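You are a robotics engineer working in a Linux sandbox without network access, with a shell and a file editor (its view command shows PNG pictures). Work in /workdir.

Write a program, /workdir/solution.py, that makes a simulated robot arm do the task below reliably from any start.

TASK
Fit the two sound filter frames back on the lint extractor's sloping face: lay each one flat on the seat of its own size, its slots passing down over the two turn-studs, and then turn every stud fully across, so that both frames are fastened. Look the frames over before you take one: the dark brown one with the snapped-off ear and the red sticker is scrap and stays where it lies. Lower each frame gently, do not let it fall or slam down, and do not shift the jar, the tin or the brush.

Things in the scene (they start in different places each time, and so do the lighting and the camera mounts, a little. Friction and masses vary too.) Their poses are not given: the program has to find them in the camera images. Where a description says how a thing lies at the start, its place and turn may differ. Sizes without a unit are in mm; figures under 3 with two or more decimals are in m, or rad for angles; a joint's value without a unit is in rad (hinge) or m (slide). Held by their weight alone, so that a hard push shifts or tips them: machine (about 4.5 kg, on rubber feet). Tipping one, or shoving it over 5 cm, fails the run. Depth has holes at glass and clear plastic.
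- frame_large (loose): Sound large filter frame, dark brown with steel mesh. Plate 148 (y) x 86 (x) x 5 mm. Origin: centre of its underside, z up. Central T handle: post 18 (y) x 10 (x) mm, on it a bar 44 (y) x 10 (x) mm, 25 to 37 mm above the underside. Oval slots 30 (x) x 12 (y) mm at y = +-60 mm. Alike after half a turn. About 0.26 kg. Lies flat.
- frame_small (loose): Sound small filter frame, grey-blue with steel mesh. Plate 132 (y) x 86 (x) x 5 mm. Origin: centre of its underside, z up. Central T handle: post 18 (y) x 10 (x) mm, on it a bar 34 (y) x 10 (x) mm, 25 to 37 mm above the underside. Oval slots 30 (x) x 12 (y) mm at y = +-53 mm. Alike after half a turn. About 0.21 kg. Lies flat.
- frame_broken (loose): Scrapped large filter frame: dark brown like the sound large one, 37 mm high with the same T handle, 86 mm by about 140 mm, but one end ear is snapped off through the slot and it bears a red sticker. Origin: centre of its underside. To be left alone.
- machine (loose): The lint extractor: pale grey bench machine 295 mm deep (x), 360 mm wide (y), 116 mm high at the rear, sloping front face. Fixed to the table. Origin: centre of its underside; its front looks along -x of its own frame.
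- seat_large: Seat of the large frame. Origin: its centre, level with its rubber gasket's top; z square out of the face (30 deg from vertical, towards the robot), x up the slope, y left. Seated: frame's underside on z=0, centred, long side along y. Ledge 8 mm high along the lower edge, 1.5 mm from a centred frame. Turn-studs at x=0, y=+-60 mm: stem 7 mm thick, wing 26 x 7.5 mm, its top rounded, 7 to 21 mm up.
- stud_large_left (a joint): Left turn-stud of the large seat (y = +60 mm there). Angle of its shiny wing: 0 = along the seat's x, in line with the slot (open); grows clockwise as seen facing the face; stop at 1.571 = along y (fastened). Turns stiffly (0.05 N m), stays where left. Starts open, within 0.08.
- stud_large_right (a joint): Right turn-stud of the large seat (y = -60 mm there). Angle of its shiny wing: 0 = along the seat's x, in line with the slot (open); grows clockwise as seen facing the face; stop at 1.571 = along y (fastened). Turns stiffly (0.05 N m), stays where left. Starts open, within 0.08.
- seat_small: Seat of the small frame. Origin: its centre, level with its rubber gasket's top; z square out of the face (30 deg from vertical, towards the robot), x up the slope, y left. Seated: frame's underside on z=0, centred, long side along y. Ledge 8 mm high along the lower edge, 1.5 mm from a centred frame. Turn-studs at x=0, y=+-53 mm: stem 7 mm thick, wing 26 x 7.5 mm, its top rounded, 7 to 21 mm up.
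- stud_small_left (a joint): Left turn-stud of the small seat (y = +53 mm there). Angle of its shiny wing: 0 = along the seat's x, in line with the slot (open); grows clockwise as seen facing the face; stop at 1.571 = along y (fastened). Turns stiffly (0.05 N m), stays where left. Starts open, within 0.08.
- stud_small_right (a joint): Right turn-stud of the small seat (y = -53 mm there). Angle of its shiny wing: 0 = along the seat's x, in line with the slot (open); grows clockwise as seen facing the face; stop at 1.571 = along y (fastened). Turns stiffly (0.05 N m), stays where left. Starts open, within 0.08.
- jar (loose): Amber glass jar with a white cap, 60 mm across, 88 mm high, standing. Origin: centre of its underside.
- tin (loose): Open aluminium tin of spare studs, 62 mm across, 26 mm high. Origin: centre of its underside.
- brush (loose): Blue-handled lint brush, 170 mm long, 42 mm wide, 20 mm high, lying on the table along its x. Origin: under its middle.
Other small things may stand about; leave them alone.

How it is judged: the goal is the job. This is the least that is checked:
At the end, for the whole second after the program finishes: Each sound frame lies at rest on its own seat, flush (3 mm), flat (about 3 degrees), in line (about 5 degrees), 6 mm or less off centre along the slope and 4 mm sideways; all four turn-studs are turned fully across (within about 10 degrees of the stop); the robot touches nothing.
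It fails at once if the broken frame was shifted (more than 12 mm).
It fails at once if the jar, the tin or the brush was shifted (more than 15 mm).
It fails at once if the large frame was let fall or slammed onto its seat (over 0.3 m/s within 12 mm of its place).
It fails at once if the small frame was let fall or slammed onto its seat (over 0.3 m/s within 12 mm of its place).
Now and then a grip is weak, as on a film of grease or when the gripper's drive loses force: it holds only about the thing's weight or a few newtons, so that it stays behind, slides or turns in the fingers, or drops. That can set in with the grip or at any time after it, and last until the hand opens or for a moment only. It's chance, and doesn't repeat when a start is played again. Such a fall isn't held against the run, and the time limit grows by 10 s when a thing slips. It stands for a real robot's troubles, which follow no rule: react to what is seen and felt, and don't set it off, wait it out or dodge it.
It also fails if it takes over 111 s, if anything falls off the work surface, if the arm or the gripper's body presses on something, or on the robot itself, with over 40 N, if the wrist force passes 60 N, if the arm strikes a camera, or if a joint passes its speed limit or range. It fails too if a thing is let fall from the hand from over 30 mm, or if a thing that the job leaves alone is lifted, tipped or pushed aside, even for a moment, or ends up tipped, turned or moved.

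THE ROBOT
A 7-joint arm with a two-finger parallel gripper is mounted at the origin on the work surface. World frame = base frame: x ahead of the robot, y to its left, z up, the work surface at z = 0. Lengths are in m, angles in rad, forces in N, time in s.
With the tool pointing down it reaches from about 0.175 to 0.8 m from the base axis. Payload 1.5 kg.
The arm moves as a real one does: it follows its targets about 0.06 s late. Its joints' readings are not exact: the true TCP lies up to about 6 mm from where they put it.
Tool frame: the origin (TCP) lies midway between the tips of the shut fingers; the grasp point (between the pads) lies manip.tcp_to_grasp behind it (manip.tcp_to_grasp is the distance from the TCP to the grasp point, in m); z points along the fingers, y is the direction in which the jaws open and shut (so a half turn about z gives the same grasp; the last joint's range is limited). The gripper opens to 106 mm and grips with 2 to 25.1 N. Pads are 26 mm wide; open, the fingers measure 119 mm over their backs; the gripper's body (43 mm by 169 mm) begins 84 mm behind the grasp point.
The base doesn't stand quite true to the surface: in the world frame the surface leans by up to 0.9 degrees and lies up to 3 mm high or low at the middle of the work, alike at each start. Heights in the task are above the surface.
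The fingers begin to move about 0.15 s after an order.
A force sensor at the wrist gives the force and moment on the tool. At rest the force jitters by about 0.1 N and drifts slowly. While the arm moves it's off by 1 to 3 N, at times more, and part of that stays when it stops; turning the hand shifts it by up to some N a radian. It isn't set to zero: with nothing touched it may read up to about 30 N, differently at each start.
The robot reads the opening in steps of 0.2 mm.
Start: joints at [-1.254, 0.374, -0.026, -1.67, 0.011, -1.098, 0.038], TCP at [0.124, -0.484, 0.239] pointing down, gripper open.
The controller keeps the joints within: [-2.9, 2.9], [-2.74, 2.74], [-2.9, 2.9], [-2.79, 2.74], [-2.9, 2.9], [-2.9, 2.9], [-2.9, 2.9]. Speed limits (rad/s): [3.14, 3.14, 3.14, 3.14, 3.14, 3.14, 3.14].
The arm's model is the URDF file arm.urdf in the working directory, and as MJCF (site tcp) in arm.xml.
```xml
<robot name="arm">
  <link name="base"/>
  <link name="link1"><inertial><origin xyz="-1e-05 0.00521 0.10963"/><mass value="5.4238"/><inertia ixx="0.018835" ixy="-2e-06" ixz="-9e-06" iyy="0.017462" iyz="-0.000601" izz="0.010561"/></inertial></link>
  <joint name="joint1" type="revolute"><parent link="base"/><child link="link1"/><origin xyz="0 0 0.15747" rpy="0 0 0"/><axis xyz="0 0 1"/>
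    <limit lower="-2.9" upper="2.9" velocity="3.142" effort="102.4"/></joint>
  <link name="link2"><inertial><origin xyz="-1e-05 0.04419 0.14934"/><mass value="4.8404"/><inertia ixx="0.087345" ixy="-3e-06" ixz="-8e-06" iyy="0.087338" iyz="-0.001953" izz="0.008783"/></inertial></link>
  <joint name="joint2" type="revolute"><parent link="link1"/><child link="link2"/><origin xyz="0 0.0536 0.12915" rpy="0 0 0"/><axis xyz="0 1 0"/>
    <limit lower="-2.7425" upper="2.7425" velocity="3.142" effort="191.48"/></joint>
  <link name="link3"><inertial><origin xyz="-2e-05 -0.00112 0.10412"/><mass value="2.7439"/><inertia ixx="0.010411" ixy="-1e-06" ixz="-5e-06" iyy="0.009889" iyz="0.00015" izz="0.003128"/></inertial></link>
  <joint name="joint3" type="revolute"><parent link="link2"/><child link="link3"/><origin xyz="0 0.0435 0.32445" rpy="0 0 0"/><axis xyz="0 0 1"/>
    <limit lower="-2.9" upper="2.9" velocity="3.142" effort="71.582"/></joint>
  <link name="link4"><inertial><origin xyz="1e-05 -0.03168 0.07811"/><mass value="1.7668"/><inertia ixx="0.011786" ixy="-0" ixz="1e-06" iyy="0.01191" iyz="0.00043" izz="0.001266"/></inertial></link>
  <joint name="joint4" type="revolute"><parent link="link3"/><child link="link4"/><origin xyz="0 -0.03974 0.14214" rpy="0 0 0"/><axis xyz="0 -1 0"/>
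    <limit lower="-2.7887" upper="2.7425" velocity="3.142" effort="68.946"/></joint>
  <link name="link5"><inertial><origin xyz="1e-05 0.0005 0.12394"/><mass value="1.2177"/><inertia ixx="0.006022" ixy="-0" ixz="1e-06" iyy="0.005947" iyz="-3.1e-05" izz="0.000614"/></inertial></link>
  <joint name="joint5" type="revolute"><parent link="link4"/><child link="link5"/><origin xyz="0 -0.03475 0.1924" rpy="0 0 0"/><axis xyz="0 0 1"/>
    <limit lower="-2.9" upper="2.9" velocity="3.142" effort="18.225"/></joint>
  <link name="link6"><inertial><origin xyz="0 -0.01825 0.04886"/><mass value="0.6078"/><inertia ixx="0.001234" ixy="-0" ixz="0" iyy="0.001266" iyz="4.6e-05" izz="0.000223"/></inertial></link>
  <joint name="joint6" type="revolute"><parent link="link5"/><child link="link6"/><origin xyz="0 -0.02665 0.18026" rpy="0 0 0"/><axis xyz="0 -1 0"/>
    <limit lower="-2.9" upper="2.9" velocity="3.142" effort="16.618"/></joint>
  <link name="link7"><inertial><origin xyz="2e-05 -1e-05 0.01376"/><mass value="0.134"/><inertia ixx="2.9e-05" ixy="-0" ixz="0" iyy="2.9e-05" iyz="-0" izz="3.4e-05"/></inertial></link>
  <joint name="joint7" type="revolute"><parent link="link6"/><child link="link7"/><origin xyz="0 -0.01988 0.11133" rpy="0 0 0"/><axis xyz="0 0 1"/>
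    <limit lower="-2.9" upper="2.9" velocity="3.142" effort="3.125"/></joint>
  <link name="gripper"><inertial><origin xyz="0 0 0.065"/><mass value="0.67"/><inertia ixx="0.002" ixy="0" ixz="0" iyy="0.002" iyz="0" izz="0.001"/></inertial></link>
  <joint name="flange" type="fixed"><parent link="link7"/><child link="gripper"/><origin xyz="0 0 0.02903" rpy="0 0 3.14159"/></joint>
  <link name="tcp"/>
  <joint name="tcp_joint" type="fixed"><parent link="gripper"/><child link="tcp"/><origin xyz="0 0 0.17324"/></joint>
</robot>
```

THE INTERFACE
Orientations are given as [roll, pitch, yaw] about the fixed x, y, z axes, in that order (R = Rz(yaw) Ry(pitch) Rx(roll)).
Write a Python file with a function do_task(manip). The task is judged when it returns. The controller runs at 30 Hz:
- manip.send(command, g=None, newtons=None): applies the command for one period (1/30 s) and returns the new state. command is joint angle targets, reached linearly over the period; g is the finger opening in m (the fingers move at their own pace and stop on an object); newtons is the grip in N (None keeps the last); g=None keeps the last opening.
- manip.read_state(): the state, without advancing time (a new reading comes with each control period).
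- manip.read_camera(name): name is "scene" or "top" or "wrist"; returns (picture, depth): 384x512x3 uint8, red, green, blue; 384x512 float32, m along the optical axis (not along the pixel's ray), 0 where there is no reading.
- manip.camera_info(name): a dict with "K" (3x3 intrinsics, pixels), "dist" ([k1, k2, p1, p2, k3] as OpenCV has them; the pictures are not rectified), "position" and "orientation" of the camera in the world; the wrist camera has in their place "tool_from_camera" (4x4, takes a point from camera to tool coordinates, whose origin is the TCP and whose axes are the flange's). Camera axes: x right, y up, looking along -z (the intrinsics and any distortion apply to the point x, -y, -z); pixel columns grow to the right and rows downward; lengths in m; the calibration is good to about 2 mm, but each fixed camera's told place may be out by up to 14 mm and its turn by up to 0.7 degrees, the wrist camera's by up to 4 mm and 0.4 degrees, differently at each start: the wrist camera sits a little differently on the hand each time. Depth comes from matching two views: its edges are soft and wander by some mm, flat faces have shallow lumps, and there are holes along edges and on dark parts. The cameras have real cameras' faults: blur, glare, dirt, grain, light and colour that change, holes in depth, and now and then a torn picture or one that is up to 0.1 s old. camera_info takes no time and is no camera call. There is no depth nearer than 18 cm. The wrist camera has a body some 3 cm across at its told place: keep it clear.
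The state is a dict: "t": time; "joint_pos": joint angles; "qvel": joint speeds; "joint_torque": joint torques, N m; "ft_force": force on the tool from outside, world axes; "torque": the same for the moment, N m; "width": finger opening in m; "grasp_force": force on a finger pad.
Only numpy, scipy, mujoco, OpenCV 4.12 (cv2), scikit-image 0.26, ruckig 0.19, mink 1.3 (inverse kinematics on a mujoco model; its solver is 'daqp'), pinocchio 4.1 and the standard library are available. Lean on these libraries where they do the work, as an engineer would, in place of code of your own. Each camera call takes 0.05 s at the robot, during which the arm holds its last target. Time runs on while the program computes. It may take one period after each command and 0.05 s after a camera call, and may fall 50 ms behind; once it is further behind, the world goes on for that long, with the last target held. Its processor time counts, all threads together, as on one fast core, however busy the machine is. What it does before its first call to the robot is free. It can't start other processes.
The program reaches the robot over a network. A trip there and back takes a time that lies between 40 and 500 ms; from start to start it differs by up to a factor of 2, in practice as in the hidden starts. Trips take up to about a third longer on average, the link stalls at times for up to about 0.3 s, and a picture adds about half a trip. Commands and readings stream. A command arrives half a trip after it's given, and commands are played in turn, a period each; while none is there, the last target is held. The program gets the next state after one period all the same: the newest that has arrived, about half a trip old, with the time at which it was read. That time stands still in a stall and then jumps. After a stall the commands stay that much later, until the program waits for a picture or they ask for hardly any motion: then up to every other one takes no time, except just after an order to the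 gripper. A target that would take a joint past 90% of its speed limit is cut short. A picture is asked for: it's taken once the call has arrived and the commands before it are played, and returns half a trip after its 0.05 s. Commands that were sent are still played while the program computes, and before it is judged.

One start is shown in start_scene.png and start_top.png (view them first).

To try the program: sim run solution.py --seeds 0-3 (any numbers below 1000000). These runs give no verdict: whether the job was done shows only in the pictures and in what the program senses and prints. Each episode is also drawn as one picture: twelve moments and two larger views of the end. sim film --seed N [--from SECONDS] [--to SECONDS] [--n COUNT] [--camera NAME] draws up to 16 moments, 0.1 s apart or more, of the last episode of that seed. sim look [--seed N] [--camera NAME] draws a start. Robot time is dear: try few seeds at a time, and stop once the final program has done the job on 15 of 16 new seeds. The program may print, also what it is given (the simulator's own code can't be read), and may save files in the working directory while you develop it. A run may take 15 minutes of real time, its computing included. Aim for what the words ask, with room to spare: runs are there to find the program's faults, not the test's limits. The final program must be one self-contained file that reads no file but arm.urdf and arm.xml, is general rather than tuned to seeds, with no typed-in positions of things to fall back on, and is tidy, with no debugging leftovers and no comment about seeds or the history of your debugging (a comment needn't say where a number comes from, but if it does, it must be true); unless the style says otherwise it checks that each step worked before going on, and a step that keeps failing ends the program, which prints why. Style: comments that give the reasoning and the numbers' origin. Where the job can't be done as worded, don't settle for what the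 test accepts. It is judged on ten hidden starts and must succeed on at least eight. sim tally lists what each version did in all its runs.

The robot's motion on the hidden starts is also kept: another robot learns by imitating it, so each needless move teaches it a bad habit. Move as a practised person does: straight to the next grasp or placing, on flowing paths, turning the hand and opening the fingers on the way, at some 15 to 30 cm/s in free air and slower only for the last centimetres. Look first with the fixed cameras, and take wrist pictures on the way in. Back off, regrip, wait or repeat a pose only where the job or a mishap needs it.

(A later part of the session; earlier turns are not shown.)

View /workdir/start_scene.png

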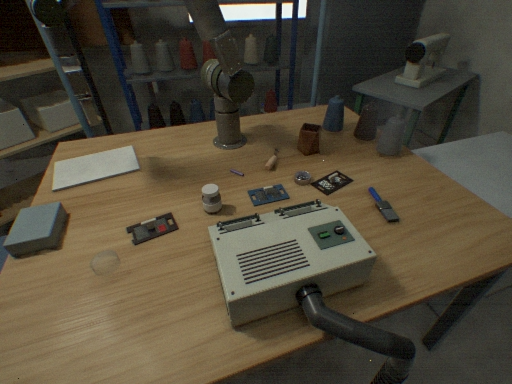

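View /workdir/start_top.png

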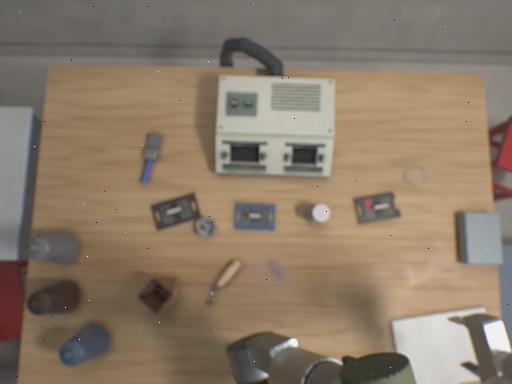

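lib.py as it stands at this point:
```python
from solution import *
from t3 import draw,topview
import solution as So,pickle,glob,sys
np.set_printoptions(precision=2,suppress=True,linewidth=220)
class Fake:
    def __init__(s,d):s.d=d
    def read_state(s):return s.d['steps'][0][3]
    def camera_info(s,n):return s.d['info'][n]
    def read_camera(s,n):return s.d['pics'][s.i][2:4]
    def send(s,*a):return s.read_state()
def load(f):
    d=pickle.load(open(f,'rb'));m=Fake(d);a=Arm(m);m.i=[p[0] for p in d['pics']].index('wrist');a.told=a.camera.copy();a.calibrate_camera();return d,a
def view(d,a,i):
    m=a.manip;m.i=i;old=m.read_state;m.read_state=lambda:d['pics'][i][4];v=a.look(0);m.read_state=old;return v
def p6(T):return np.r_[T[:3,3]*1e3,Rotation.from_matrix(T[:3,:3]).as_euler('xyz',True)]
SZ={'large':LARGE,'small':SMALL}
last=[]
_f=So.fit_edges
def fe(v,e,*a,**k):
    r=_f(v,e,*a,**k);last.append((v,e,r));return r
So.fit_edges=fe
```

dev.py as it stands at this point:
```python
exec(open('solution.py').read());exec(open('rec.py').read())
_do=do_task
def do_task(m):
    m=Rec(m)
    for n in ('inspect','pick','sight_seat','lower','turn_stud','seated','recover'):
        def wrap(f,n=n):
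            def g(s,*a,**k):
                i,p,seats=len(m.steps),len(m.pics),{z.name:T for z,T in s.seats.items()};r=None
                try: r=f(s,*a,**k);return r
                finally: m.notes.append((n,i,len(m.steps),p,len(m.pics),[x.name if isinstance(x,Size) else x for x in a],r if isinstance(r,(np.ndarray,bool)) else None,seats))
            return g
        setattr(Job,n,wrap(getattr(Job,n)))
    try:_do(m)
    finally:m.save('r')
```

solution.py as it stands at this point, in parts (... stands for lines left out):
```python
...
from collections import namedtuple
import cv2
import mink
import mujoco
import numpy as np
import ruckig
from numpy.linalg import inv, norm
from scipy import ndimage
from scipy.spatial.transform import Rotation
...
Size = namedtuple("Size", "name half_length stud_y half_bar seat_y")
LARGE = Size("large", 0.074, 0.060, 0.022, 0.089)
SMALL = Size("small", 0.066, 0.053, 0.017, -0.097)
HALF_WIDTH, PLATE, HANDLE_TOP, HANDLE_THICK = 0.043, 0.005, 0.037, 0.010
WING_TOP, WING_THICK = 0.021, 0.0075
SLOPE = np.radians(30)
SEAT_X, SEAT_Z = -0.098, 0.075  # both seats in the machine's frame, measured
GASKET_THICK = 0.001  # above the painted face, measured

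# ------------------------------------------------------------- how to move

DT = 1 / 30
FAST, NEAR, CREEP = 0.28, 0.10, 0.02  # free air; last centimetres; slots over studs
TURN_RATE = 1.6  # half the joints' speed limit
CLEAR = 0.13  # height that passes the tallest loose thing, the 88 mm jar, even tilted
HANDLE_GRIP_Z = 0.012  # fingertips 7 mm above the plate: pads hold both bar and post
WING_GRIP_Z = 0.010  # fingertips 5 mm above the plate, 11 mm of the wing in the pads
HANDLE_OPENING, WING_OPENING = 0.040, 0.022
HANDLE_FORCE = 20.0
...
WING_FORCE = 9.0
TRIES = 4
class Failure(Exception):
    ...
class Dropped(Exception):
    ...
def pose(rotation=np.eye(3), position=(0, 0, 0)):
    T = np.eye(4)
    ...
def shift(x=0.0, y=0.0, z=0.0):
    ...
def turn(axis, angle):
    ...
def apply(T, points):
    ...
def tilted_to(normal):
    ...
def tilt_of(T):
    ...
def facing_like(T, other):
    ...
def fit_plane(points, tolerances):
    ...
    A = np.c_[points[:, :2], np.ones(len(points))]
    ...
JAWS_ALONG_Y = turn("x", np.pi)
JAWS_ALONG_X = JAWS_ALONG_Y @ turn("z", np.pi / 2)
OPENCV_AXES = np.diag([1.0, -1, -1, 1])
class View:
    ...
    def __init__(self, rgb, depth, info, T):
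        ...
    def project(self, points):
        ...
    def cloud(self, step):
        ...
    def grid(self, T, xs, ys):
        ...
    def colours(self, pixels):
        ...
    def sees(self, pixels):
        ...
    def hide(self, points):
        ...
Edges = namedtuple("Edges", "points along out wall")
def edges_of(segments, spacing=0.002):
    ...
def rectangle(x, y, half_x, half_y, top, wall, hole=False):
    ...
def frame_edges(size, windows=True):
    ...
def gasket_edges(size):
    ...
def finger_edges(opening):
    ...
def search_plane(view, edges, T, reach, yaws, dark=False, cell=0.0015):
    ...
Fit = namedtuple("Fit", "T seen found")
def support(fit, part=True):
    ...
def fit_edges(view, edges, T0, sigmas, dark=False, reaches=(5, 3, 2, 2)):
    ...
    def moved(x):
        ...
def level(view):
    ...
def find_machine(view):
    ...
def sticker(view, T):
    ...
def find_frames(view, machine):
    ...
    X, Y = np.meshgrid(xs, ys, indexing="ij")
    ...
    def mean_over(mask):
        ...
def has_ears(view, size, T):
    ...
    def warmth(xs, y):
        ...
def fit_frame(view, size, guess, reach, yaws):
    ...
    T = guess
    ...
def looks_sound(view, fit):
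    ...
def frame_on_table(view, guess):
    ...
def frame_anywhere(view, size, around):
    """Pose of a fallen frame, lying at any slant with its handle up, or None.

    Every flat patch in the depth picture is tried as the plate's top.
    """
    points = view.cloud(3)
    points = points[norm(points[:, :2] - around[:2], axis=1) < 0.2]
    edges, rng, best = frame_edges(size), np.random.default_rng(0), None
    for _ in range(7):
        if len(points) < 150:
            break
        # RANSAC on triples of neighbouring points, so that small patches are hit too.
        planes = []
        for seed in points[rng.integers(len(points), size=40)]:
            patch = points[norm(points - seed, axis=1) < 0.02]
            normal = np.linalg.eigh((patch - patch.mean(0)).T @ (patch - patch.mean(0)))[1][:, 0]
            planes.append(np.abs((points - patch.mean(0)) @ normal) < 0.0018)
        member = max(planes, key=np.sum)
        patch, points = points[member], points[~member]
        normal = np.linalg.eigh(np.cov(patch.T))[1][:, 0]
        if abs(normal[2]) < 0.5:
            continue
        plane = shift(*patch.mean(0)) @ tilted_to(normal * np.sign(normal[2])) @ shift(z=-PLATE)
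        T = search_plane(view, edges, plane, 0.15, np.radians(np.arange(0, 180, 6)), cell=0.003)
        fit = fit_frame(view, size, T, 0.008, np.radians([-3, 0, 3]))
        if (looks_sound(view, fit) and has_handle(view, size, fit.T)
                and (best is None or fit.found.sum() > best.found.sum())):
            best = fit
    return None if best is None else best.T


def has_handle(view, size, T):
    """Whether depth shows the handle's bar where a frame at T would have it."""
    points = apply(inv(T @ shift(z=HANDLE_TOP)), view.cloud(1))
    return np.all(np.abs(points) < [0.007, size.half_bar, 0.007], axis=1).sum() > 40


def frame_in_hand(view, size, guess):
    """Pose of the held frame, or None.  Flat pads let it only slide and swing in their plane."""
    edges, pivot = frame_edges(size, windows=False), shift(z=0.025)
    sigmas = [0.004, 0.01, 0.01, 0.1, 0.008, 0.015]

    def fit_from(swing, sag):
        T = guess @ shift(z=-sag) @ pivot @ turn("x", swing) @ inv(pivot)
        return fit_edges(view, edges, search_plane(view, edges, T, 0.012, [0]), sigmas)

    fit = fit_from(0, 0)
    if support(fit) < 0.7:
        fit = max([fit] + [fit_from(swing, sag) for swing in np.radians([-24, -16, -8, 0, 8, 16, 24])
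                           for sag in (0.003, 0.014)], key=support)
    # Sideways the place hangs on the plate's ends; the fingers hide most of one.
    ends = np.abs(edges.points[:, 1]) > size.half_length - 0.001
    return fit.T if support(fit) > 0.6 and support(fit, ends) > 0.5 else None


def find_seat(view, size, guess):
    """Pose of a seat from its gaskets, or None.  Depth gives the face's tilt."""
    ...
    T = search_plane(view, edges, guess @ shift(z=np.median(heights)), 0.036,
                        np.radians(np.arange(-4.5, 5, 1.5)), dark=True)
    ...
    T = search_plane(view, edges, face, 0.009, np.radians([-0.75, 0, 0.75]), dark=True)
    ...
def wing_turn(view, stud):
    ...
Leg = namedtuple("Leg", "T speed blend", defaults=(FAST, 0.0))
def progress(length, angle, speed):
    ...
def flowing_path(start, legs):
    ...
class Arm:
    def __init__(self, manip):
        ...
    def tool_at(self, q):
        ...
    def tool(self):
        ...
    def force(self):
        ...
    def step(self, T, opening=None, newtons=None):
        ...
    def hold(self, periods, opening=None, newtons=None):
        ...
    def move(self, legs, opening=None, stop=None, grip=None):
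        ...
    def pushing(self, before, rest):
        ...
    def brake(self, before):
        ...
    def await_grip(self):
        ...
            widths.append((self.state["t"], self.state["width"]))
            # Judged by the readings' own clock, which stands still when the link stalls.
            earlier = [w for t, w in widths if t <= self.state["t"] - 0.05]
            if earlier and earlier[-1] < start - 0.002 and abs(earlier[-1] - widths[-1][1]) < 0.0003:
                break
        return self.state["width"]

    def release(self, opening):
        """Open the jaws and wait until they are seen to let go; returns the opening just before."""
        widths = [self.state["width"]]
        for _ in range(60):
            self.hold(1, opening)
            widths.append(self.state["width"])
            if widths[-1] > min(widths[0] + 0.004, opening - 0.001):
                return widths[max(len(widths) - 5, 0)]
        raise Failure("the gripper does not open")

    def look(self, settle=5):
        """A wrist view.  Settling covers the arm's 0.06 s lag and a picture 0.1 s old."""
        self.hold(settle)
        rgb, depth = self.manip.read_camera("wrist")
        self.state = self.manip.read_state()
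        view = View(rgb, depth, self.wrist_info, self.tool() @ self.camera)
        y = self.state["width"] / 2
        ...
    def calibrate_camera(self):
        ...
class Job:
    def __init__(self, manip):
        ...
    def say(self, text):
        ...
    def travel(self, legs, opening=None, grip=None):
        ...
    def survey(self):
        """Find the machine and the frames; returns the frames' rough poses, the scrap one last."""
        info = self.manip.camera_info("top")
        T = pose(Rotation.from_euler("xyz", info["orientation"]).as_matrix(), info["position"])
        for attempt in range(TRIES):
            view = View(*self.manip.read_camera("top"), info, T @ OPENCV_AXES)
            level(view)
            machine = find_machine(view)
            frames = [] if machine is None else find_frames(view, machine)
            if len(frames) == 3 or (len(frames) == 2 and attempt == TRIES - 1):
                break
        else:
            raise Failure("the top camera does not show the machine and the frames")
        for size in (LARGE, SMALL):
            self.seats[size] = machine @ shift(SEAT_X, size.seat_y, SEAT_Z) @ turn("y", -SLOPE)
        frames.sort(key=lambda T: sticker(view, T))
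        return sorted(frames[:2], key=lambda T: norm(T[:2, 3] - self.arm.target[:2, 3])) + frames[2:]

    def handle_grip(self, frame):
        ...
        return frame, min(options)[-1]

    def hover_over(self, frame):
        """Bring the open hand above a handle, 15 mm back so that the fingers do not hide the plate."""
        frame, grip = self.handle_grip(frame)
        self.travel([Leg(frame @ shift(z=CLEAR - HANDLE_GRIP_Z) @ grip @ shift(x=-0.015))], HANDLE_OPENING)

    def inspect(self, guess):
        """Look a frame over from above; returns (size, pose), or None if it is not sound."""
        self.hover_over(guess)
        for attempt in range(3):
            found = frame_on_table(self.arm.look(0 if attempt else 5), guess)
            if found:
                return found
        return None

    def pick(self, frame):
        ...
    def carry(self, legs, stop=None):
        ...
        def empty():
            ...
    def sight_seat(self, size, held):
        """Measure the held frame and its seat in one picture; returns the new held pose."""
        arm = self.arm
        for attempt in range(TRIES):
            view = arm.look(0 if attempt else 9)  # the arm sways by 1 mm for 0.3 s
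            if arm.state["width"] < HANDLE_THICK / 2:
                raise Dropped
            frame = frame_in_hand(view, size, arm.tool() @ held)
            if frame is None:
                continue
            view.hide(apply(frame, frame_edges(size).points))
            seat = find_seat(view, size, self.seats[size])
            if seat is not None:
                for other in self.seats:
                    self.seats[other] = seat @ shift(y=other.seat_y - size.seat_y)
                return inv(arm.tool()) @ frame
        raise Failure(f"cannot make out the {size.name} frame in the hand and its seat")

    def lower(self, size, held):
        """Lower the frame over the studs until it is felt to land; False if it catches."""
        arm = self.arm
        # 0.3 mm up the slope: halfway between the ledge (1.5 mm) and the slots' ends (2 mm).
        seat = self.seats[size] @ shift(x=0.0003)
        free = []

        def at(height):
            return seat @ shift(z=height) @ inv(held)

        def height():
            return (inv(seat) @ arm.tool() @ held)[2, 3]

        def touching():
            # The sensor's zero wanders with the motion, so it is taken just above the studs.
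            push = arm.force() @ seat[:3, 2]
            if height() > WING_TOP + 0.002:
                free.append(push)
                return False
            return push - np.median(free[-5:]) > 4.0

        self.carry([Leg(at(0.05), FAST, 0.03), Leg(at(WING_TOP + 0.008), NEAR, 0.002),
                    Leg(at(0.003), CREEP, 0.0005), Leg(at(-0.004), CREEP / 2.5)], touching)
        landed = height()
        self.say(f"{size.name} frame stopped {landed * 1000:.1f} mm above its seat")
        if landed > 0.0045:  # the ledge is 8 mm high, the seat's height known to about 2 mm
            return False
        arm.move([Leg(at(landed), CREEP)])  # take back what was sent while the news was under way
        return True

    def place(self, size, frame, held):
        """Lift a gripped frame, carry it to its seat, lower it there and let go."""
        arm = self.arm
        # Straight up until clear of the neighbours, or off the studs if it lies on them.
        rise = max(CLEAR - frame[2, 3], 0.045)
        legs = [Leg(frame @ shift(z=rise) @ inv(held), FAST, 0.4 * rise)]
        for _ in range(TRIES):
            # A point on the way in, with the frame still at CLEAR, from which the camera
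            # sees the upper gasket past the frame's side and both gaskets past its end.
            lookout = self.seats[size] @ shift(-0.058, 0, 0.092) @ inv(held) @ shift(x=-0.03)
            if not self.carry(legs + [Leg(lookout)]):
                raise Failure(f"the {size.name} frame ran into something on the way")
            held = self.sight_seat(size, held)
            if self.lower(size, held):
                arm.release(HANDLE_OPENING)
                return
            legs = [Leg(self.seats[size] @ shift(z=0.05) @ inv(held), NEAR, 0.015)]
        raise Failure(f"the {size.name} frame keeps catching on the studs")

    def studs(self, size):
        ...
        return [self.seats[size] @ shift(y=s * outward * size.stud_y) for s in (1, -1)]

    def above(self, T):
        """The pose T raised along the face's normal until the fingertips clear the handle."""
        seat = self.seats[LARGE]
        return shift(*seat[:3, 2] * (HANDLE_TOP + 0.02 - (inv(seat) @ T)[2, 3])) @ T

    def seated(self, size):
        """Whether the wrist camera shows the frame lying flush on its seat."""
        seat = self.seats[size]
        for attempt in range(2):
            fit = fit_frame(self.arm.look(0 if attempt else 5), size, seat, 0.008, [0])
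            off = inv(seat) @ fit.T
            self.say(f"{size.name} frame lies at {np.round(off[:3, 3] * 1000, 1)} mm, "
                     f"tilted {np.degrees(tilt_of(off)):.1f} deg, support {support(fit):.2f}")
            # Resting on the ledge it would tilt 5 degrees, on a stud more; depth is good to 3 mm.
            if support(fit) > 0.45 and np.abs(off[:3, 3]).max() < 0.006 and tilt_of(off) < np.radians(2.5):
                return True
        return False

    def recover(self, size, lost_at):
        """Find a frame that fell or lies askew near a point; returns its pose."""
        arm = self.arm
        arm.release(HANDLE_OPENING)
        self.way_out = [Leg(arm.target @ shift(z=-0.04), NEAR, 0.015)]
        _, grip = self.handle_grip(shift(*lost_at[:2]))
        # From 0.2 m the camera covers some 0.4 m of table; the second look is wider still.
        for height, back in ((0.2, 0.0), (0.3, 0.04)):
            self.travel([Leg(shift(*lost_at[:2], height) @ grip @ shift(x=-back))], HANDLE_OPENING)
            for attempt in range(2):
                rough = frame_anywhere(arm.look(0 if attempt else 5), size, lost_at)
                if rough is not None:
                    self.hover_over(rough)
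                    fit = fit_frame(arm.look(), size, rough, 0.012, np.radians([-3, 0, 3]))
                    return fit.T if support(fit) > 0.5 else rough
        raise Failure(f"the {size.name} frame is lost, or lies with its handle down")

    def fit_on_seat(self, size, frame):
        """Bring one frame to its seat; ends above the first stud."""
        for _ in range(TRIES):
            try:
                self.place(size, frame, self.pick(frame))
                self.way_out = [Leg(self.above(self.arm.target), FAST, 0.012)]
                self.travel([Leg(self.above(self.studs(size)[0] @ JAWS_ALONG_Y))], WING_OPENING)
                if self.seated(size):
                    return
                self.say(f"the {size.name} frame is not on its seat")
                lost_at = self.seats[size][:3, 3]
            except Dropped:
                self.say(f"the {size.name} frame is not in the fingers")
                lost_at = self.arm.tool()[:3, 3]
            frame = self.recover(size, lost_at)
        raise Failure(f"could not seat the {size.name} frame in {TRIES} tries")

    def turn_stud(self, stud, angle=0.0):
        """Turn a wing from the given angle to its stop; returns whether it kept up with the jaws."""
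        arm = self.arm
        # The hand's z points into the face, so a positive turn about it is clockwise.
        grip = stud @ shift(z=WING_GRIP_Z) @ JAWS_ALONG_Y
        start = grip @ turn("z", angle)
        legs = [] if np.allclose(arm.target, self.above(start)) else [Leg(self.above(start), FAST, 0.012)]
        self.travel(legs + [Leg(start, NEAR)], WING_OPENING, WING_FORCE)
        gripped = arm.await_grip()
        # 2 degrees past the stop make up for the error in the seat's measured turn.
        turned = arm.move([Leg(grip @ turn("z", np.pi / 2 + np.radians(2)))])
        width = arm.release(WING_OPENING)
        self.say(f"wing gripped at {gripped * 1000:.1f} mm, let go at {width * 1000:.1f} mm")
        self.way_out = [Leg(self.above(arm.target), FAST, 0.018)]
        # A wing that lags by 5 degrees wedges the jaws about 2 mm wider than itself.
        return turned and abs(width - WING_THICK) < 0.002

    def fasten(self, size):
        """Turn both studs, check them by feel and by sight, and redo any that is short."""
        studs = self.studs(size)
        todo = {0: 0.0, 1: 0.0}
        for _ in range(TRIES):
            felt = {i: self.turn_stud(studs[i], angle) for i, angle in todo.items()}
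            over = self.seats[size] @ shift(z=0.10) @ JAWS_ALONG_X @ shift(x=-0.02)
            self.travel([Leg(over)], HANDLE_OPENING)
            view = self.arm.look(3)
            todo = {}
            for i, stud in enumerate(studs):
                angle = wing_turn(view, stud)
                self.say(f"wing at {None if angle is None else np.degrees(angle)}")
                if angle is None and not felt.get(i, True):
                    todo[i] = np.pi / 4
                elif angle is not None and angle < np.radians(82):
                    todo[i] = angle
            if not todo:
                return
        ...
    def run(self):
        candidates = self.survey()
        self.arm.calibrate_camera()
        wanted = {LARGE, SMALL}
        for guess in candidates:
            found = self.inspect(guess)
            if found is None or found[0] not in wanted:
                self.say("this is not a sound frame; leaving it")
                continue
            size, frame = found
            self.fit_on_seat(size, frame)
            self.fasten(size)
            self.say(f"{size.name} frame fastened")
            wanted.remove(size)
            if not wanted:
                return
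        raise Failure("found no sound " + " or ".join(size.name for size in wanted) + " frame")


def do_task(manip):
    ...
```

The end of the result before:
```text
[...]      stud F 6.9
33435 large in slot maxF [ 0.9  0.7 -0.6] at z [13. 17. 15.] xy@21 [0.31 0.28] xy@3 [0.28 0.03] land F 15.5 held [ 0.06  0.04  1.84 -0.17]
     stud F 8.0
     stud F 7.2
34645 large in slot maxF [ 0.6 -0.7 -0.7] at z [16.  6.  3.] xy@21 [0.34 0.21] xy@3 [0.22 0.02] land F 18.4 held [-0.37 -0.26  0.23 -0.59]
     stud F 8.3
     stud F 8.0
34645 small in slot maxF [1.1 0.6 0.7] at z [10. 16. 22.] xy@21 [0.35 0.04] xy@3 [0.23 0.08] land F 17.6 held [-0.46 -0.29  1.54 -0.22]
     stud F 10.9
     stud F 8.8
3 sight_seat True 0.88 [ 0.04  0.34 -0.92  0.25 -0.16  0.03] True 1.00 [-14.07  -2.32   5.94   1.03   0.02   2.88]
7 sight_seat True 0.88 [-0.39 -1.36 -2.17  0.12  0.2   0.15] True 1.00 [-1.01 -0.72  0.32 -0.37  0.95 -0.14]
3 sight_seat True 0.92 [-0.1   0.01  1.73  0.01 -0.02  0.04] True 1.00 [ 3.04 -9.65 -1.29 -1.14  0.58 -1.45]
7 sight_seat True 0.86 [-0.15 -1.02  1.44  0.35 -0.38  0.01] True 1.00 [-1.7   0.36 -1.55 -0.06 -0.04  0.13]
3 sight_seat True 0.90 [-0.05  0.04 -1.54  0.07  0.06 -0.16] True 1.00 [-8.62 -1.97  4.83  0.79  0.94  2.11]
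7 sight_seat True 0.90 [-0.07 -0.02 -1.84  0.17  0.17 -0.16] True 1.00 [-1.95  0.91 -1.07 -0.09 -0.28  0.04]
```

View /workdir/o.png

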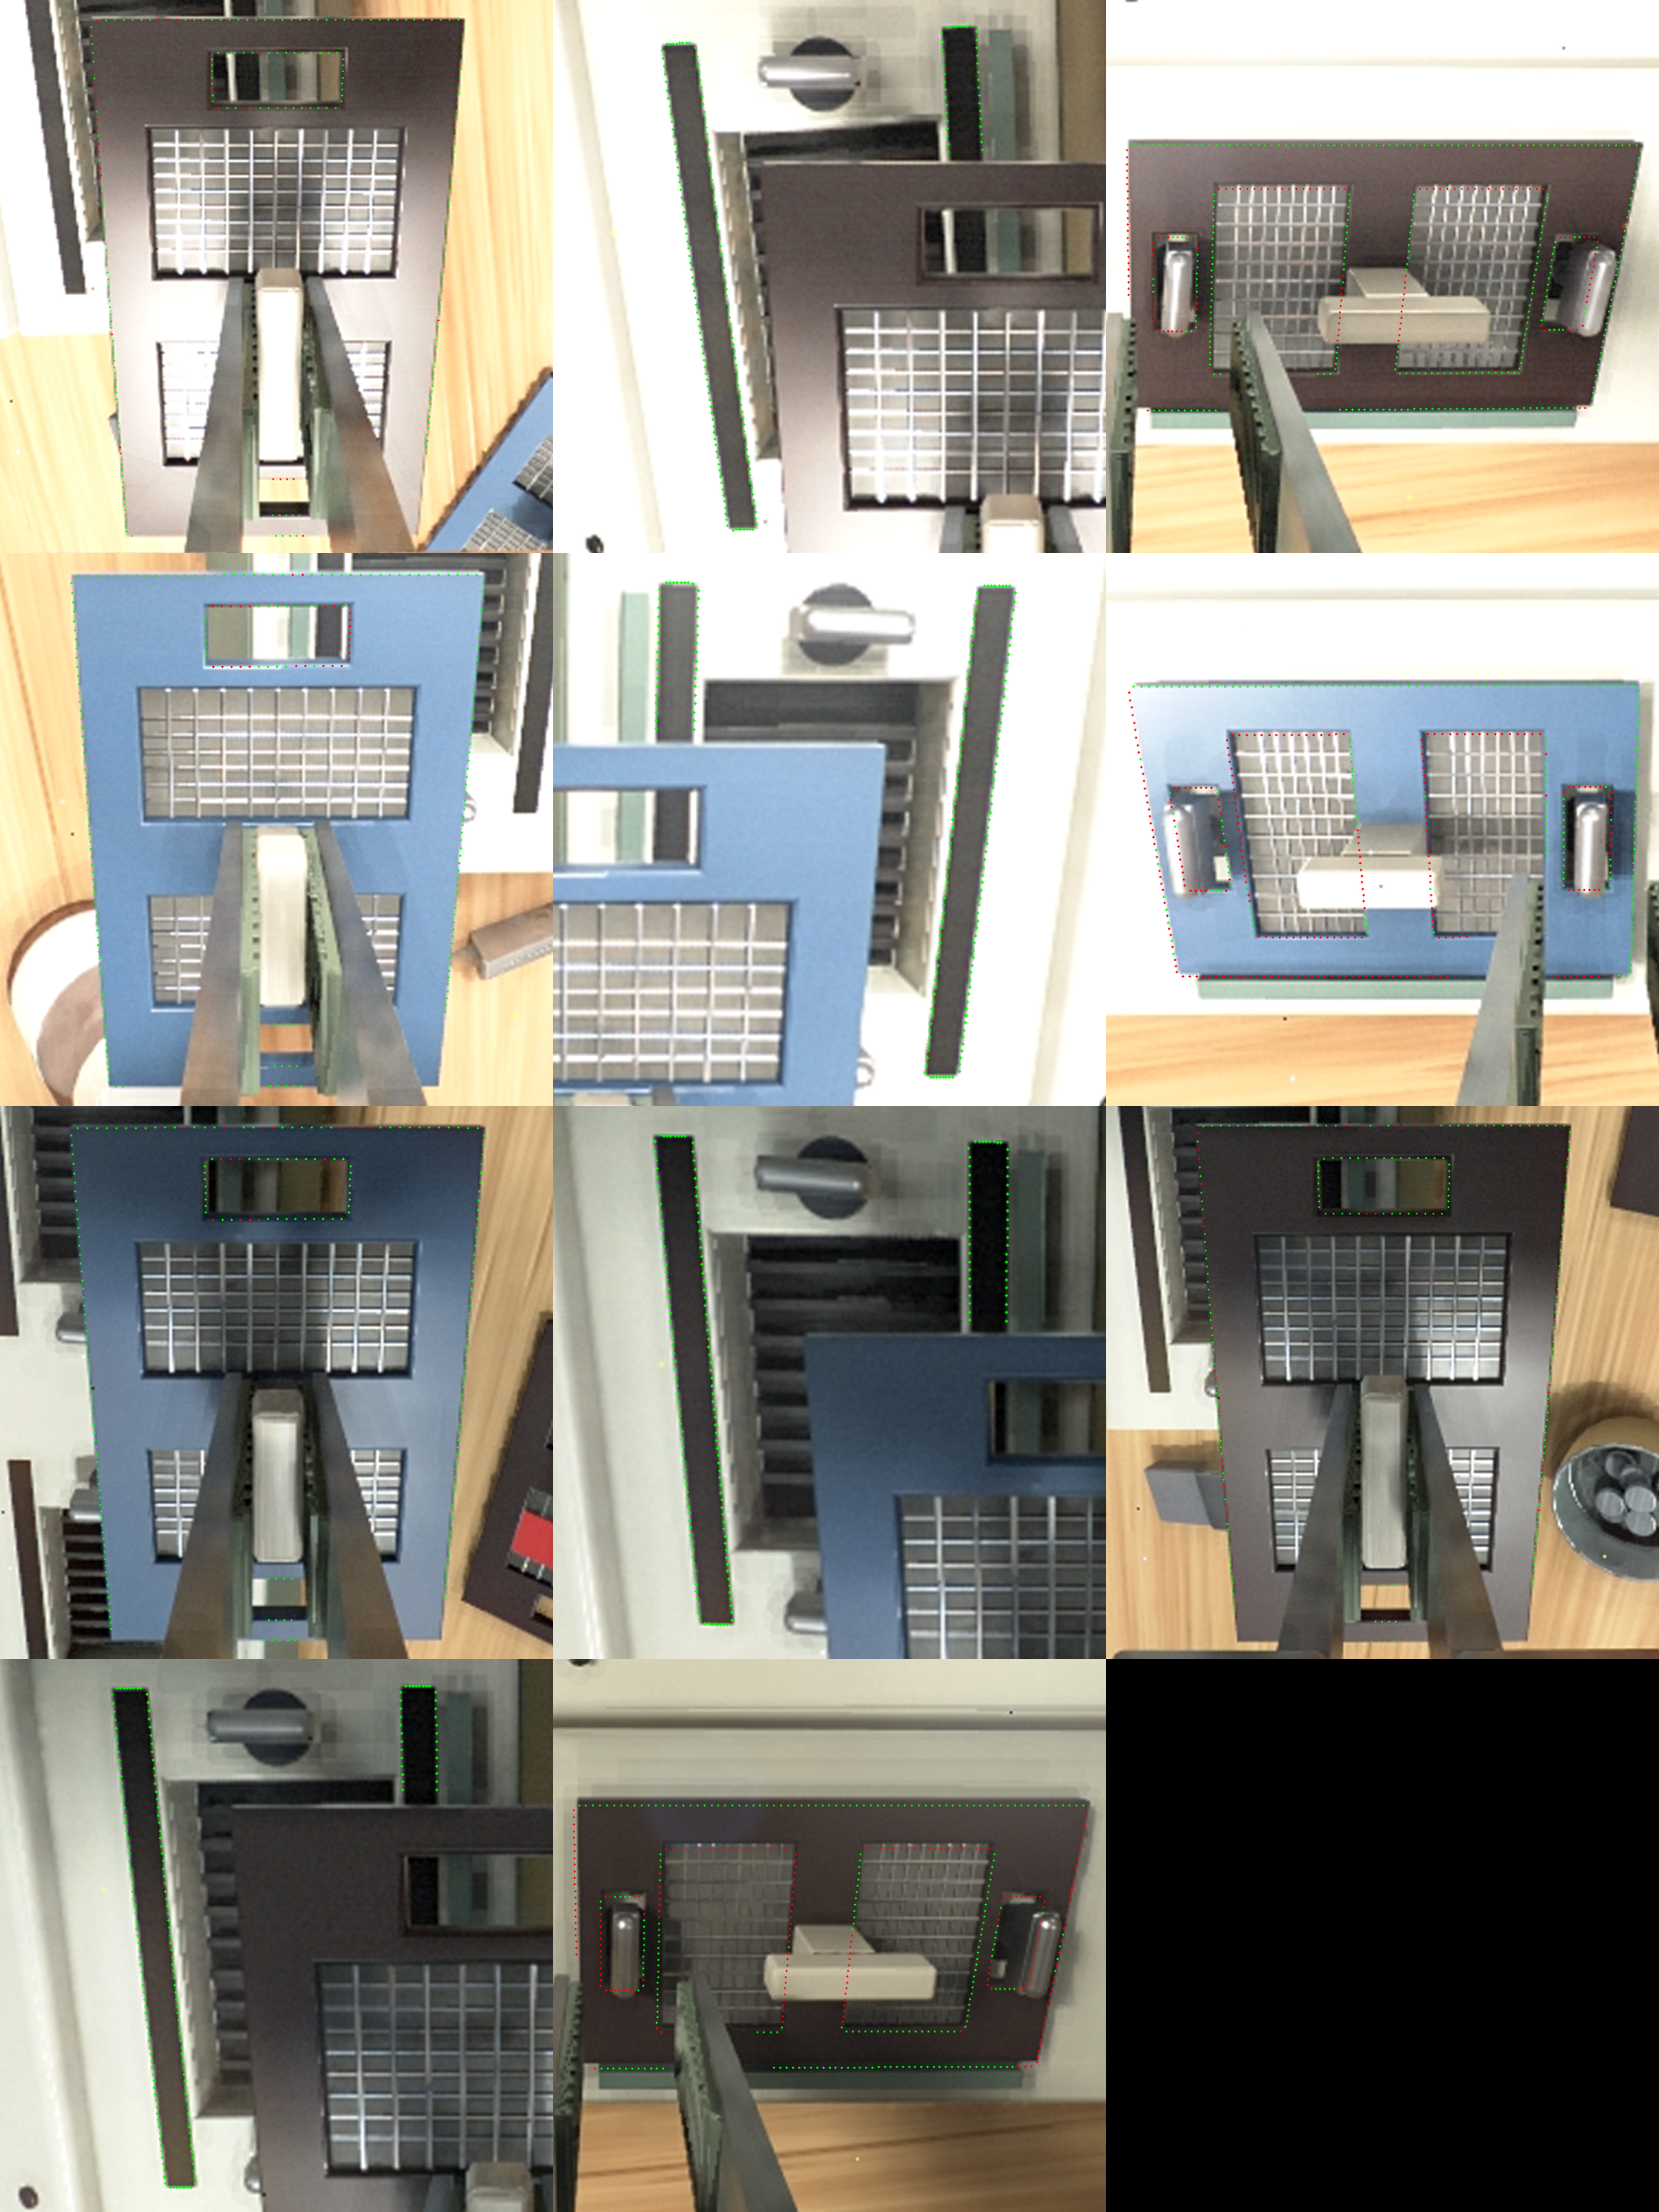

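```bash
cd /workdir; python - <<'E'
exec(open('ed.py').read())
between("    def release(","    def look(",'''    def release(self, opening):
        """Open the jaws and wait until they let go; returns their opening while they still held."""
        held = self.state["width"]
        for _ in range(60):
            self.hold(1, opening)
            if self.state["grasp_force"] > 0.5:
                held = self.state["width"]
            elif self.state["width"] > min(held + 0.003, opening - 0.001):
                return held
        raise Failure("the gripper does not open")

''')
between("def has_handle","def frame_in_hand",'''def has_handle(view, size, T):
    """Whether depth shows a handle, higher than any stud, where a frame at T would have it."""
    points = apply(inv(T @ shift(z=HANDLE_TOP - 0.004)), view.cloud(1))
    return np.all(np.abs(points) < [0.008, size.half_bar, 0.009], axis=1).sum() > 40


def size_by_colour(view, T):
    """The small frame's rim is blue, the large one's brown."""
    rim = view.colours(view.grid(T @ shift(z=PLATE), [-0.038, -0.035, 0.035, 0.038],
                                 np.linspace(-0.055, 0.055, 20))) + 8
    return SMALL if np.median(np.log(rim[..., 2] / rim[..., 0])) > 0.12 else LARGE


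def lies_on(seat, frame):
    """Resting on the ledge a frame would tilt 5 degrees, on a stud more; depth is good to 3 mm."""
    off = inv(seat) @ facing_like(frame, seat)
    return (np.abs(off[:3, 3]).max() < 0.006 and tilt_of(off) < np.radians(2.5)
            and abs(off[1, 0]) < np.radians(4))


''')
rep('''has_handle(view, size, fit.T)
                and (best''','''has_handle(view, size, fit.T) and size_by_colour(view, fit.T) is size
                and (best''')
rep("for sag in (0.003, 0.014)]","for sag in (0.002, 0.011, 0.02)]")
between("    def seated(","    def recover(",'''    def seated(self, size):
        """Whether the wrist camera shows the frame lying flush on its seat."""
        seat = self.seats[size]
        for attempt in range(2):
            view = self.arm.look(0 if attempt else 4)
            fit = fit_frame(view, size, seat, 0.008, [0])
            # Glare can rob the handle of its depth; the outline then has to be clear.
            there = has_handle(view, size, seat) or (support(fit) > 0.6 and (inv(seat) @ fit.T)[2, 3] > -0.003)
            if there and lies_on(seat, fit.T):
                return True
        return False

''')
between("    def fit_on_seat(","    def run(",'''    def fit_on_seat(self, size, frame):
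        """Bring one frame to its seat, however often it slips; ends above the first stud."""
        for _ in range(TRIES):
            try:
                if not lies_on(self.seats[size], frame):  # one that slipped may have landed right
                    self.place(size, frame, self.pick(frame))
                self.travel([Leg(self.above(self.studs(size)[0] @ JAWS_ALONG_Y))], WING_OPENING)
                if self.seated(size):
                    return
                self.say(f"the {size.name} frame is not flush on its seat")
                lost_at = self.seats[size][:3, 3]
            except Dropped:
                self.say(f"the {size.name} frame is not in the fingers")
                lost_at = self.arm.tool()[:3, 3]
            frame = self.recover(size, lost_at)
        raise Failure(f"could not seat the {size.name} frame in {TRIES} tries")

    def turn_stud(self, stud, angle, opening):
        """Turn a wing from the given angle to its stop; returns whether it kept up with the jaws."""
        arm = self.arm
        # The hand's z points into the face, so a positive turn about it is clockwise.
        grip = stud @ shift(z=WING_GRIP_Z) @ JAWS_ALONG_Y
        start = grip @ turn("z", angle)
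        legs = [] if np.allclose(arm.target, self.above(start)) else [Leg(self.above(start), FAST, 0.012)]
        self.travel(legs + [Leg(start, NEAR)], opening, WING_FORCE)
        # 2 degrees past the stop make up for the error in the seat's measured turn.
        turned = (arm.await_grip() > WING_THICK / 2
                  and arm.move([Leg(grip @ turn("z", np.pi / 2 + np.radians(2)))]))
        width = arm.release(opening)
        self.say(f"stud {'turned' if turned else 'missed'}, jaws at {width * 1000:.1f} mm")
        self.way_out = [Leg(self.above(arm.target), FAST, 0.018)]
        # A 26 mm wing that lags the jaws by 5 degrees wedges them 2 mm wider than itself.
        return turned and abs(width - WING_THICK) < 0.002

    def fasten(self, size, stud):
        """Turn one stud across; if it did not follow, look how it stands and take it again."""
        angle, opening = 0.0, WING_OPENING
        for _ in range(TRIES):
            if self.turn_stud(stud, angle, opening):
                return
            opening = 0.032  # passes over the wing however it stands
            self.travel([Leg(self.above(stud @ JAWS_ALONG_Y @ turn("z", np.pi / 4)))], opening)
            angle = wing_turn(self.arm.look(), stud)
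            if angle is None:
                angle = np.pi / 4  # from here the closing jaws square up any wing
        raise Failure(f"a stud of the {size.name} seat does not turn across")

''')
between("            found = self.inspect(guess)","def do_task",'''            found = self.inspect(guess, wanted)
            if found is None:
                self.say("this is not a sound frame; leaving it")
                continue
            size, frame = found
            self.fit_on_seat(size, frame)
            for stud in self.studs(size):
                self.fasten(size, stud)
            self.say(f"{size.name} frame seated and fastened")
            wanted.remove(size)
            if not wanted:
                return self.travel([])
        raise Failure("found no sound " + " or ".join(size.name for size in wanted) + " frame")


''')
rep("wanted = {LARGE, SMALL}","wanted = [LARGE, SMALL]")
between("    def inspect(","    def pick(",'''    def inspect(self, guess, wanted):
        """Look a frame over from above; returns (size, pose), or None if it is not a wanted one."""
        self.hover_over(guess)
        for attempt in range(3):
            view = self.arm.look(0 if attempt else 4)
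            found = frame_on_table(view, guess)
            if found and found[0] in wanted:
                return found
        for size in wanted:  # it may have been knocked aside by a frame that fell
            frame = frame_anywhere(view, size, guess[:3, 3])
            if frame is not None:
                return size, frame
        return None

''')
rep('''                arm.release(HANDLE_OPENING)
                return
''','''                arm.release(HANDLE_OPENING)
                self.way_out = [Leg(self.above(arm.target), FAST, 0.012)]
                return
''')
rep("Leg(at(0.003), CREEP, 0.0005), Leg(at(-0.004), CREEP / 2.5)]","Leg(at(0.002), CREEP, 0.0005), Leg(at(-0.004), TOUCH)]")
rep("FAST, NEAR, CREEP = 0.28, 0.10, 0.02  # free air; last centimetres; slots over studs","""FAST, NEAR, CREEP = 0.28, 0.10, 0.025  # free air; last centimetres; slots over studs
# A touch is reported some 0.25 s late and the arm yields about 1 mm to 8 N (both
# measured), so landing at this speed presses with about 12 N.
TOUCH = 0.006""")
rep("> 4.0\n","> 3.0  # the frame's weight and a little more\n")
rep('''        arm.move([Leg(at(landed), CREEP)])  # take back what was sent while the news was under way
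''','''        arm.step(at(landed - 0.0003))  # take back what was sent while the news was under way
''')
rep('''        for attempt in range(TRIES):
            view = arm.look(0 if attempt else 9)  # the arm sways by 1 mm for 0.3 s
''','''        for attempt in range(TRIES):
            if attempt == 2:  # not just a bad picture: get out of the glare, and see more
                self.carry([Leg(shift(*self.seats[size][:3, :3] @ [-0.015, 0, 0.025]) @ arm.target)])
            view = arm.look(0 if attempt % 2 else 9)  # the arm sways by 1 mm for 0.3 s
''')
done()
E
sed -i "s/isinstance(x,Size) else x for x in a\]/isinstance(x,Size) else None if isinstance(x,list) else x for x in a]/" dev.py
python - <<'E'
from lib import *
for f in glob.glob('data/r_*'):
    d,a=load(f)
    for n,i0,i1,p0,p1,args,r,seats in d['notes']:
        if n=='inspect':
            v=view(d,a,p0);z,T=frame_on_table(v,args[0])
        elif n=='seated':v=view(d,a,p0);z=SZ[args[0]];T=seats[args[0]]
        else:continue
        rim=v.colours(v.grid(T@shift(z=PLATE),[-.038,-.035,.035,.038],np.linspace(-.055,.055,20)))+8
        P=apply(inv(T@shift(z=.033)),v.cloud(1))
        print(n,z.name,'%.2f'%np.median(np.log(rim[...,2]/rim[...,0])),np.all(abs(P)<[.008,z.half_bar,.009],1).sum(),end=' | ')
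    print()
E
cat > drop.py <<'E'
exec(open('dev.py').read())
# bench test of the recovery: let go of the first frame on purpose at some stage
_send=Rec.send
def send(s,q,g=None,newtons=None):
    if not hasattr(s,'n'): s.n=0;s.when=WHEN[int(s.info['top']['position'][0]*1e5)%len(WHEN)] if DROPAT is None else DROPAT
    if s.steps and 0.009<s.steps[-1][3]['width']<.011 and s.steps[-1][3]['grasp_force']>15 or s.n>=s.when: s.n+=1
    if s.when<=s.n<s.when+8: g=.022
    elif s.n==s.when+8: g=0.
    return _send(s,q,g,newtons)
Rec.send=send
DROPAT=None;WHEN=[30,50,65,88,96]
E
sim run dev.py --seeds 4-11
```

```text
inspect small 0.50 482 | seated small 0.40 1020 | inspect large -0.21 562 | seated large -0.14 1186 | 
inspect large -0.17 552 | seated large -0.32 1300 | inspect small 0.41 412 | seated small 0.51 1083 | 
inspect large -0.16 552 | seated large -0.22 1242 | inspect small 0.37 270 | seated small 0.36 1095 | 
inspect small 0.34 434 | seated small 0.39 1077 | inspect large -0.20 563 | seated large -0.16 1263 | 
seed 4: ran (43.06 s, 0.88 s of it while the program computed)
  peaks (forces smoothed over 0.04 s; joint_speed as a share of its limit): {'wrist_N': 12.09, 'joint_speed': 0.59}
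  printed:
     10.5 s  small frame stopped 0.7 mm above its seat
     16.2 s  stud turned, jaws at 7.7 mm
     20.7 s  stud turned, jaws at 7.7 mm
     20.7 s  small frame seated and fastened
     30.7 s  large frame stopped 0.3 mm above its seat
     36.4 s  stud turned, jaws at 8.1 mm
     40.9 s  stud turned, jaws at 7.9 mm
     40.9 s  large frame seated and fastened
    log data/r_31851.pkl
seed 5: ran (24.55 s, 2.45 s of it while the program computed)
  peaks (forces smoothed over 0.04 s; joint_speed as a share of its limit): {'wrist_N': 9.33, 'joint_speed': 0.73}
  printed:
      6.5 s  the large frame is not in the fingers
     13.2 s  the large frame is not in the fingers
    Giving up: a pose on the way is out of the arm's reach
    log data/r_32985.pkl
seed 6: ran (41.15 s, 0.88 s of it while the program computed)
  peaks (forces smoothed over 0.04 s; joint_speed as a share of its limit): {'wrist_N': 13.11, 'joint_speed': 0.6}
  printed:
     10.0 s  small frame stopped -0.2 mm above its seat
     15.6 s  stud turned, jaws at 8.1 mm
     20.3 s  stud turned, jaws at 7.7 mm
     20.3 s  small frame seated and fastened
     29.0 s  large frame stopped -0.6 mm above its seat
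     34.6 s  stud turned, jaws at 8.1 mm
     39.0 s  stud turned, jaws at 8.1 mm
     39.0 s  large frame seated and fastened
    log data/r_35354.pkl
seed 7: ran (42.06 s, 0.88 s of it while the program computed)
  peaks (forces smoothed over 0.04 s; joint_speed as a share of its limit): {'wrist_N': 14.58, 'joint_speed': 0.6}
  printed:
     10.8 s  large frame stopped 0.6 mm above its seat
     16.7 s  stud turned, jaws at 7.7 mm
     21.2 s  stud turned, jaws at 7.7 mm
     21.2 s  large frame seated and fastened
     29.7 s  small frame stopped -0.3 mm above its seat
     35.4 s  stud turned, jaws at 7.7 mm
     40.0 s  stud turned, jaws at 7.7 mm
     40.0 s  small frame seated and fastened
    log data/r_31051.pkl
seed 8: ran (40.84 s, 0.87 s of it while the program computed)
  peaks (forces smoothed over 0.04 s; joint_speed as a share of its limit): {'wrist_N': 13.93, 'joint_speed': 0.6}
  printed:
     10.2 s  small frame stopped 0.3 mm above its seat
     15.9 s  stud turned, jaws at 8.1 mm
     20.3 s  stud turned, jaws at 8.1 mm
     20.3 s  small frame seated and fastened
     28.7 s  large frame stopped -0.9 mm above its seat
     34.3 s  stud turned, jaws at 8.1 mm
     38.7 s  stud turned, jaws at 8.1 mm
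     38.7 s  large frame seated and fastened
    log data/r_35176.pkl
seed 9: ran (40.65 s, 0.89 s of it while the program computed)
  peaks (forces smoothed over 0.04 s; joint_speed as a share of its limit): {'wrist_N': 9.85, 'joint_speed': 0.61}
  printed:
      9.4 s  small frame stopped 2.5 mm above its seat
     14.9 s  stud turned, jaws at 7.7 mm
     19.3 s  stud turned, jaws at 7.7 mm
     19.3 s  small frame seated and fastened
     28.8 s  large frame stopped -0.7 mm above its seat
     34.2 s  stud turned, jaws at 7.7 mm
     38.6 s  stud turned, jaws at 7.7 mm
     38.6 s  large frame seated and fastened
    log data/r_33546.pkl
seed 10: ran (41.43 s, 0.92 s of it while the program computed)
  peaks (forces smoothed over 0.04 s; joint_speed as a share of its limit): {'wrist_N': 13.54, 'joint_speed': 0.6}
  printed:
     10.4 s  small frame stopped -1.0 mm above its seat
     16.1 s  stud turned, jaws at 7.9 mm
     20.5 s  stud turned, jaws at 7.9 mm
     20.5 s  small frame seated and fastened
     29.1 s  large frame stopped -1.1 mm above its seat
     34.8 s  stud turned, jaws at 7.7 mm
     39.3 s  stud turned, jaws at 7.7 mm
     39.3 s  large frame seated and fastened
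    log data/r_35746.pkl
seed 11: ran (41.91 s, 0.88 s of it while the program computed)
  peaks (forces smoothed over 0.04 s; joint_speed as a share of its limit): {'wrist_N': 10.61, 'joint_speed': 0.59}
  printed:
     10.8 s  large frame stopped 0.3 mm above its seat
     16.3 s  stud turned, jaws at 8.1 mm
     20.7 s  stud turned, jaws at 8.1 mm
     20.7 s  large frame seated and fastened
     30.0 s  small frame stopped -0.4 mm above its seat
     35.5 s  stud turned, jaws at 8.1 mm
     39.8 s  stud turned, jaws at 8.1 mm
     39.8 s  small frame seated and fastened
    log data/r_32266.pkl
seed 4 drawn, picture: /workdir/pics/film_22_4.png
seed 5 drawn, picture: /workdir/pics/film_22_5.png
seed 6 drawn, picture: /workdir/pics/film_22_6.png
seed 7 drawn, picture: /workdir/pics/film_22_7.png
seed 8 drawn, picture: /workdir/pics/film_22_8.png
seed 9 drawn, picture: /workdir/pics/film_22_9.png
seed 10 drawn, picture: /workdir/pics/film_22_10.png
seed 11 drawn, picture: /workdir/pics/film_22_11.png
8 run
```

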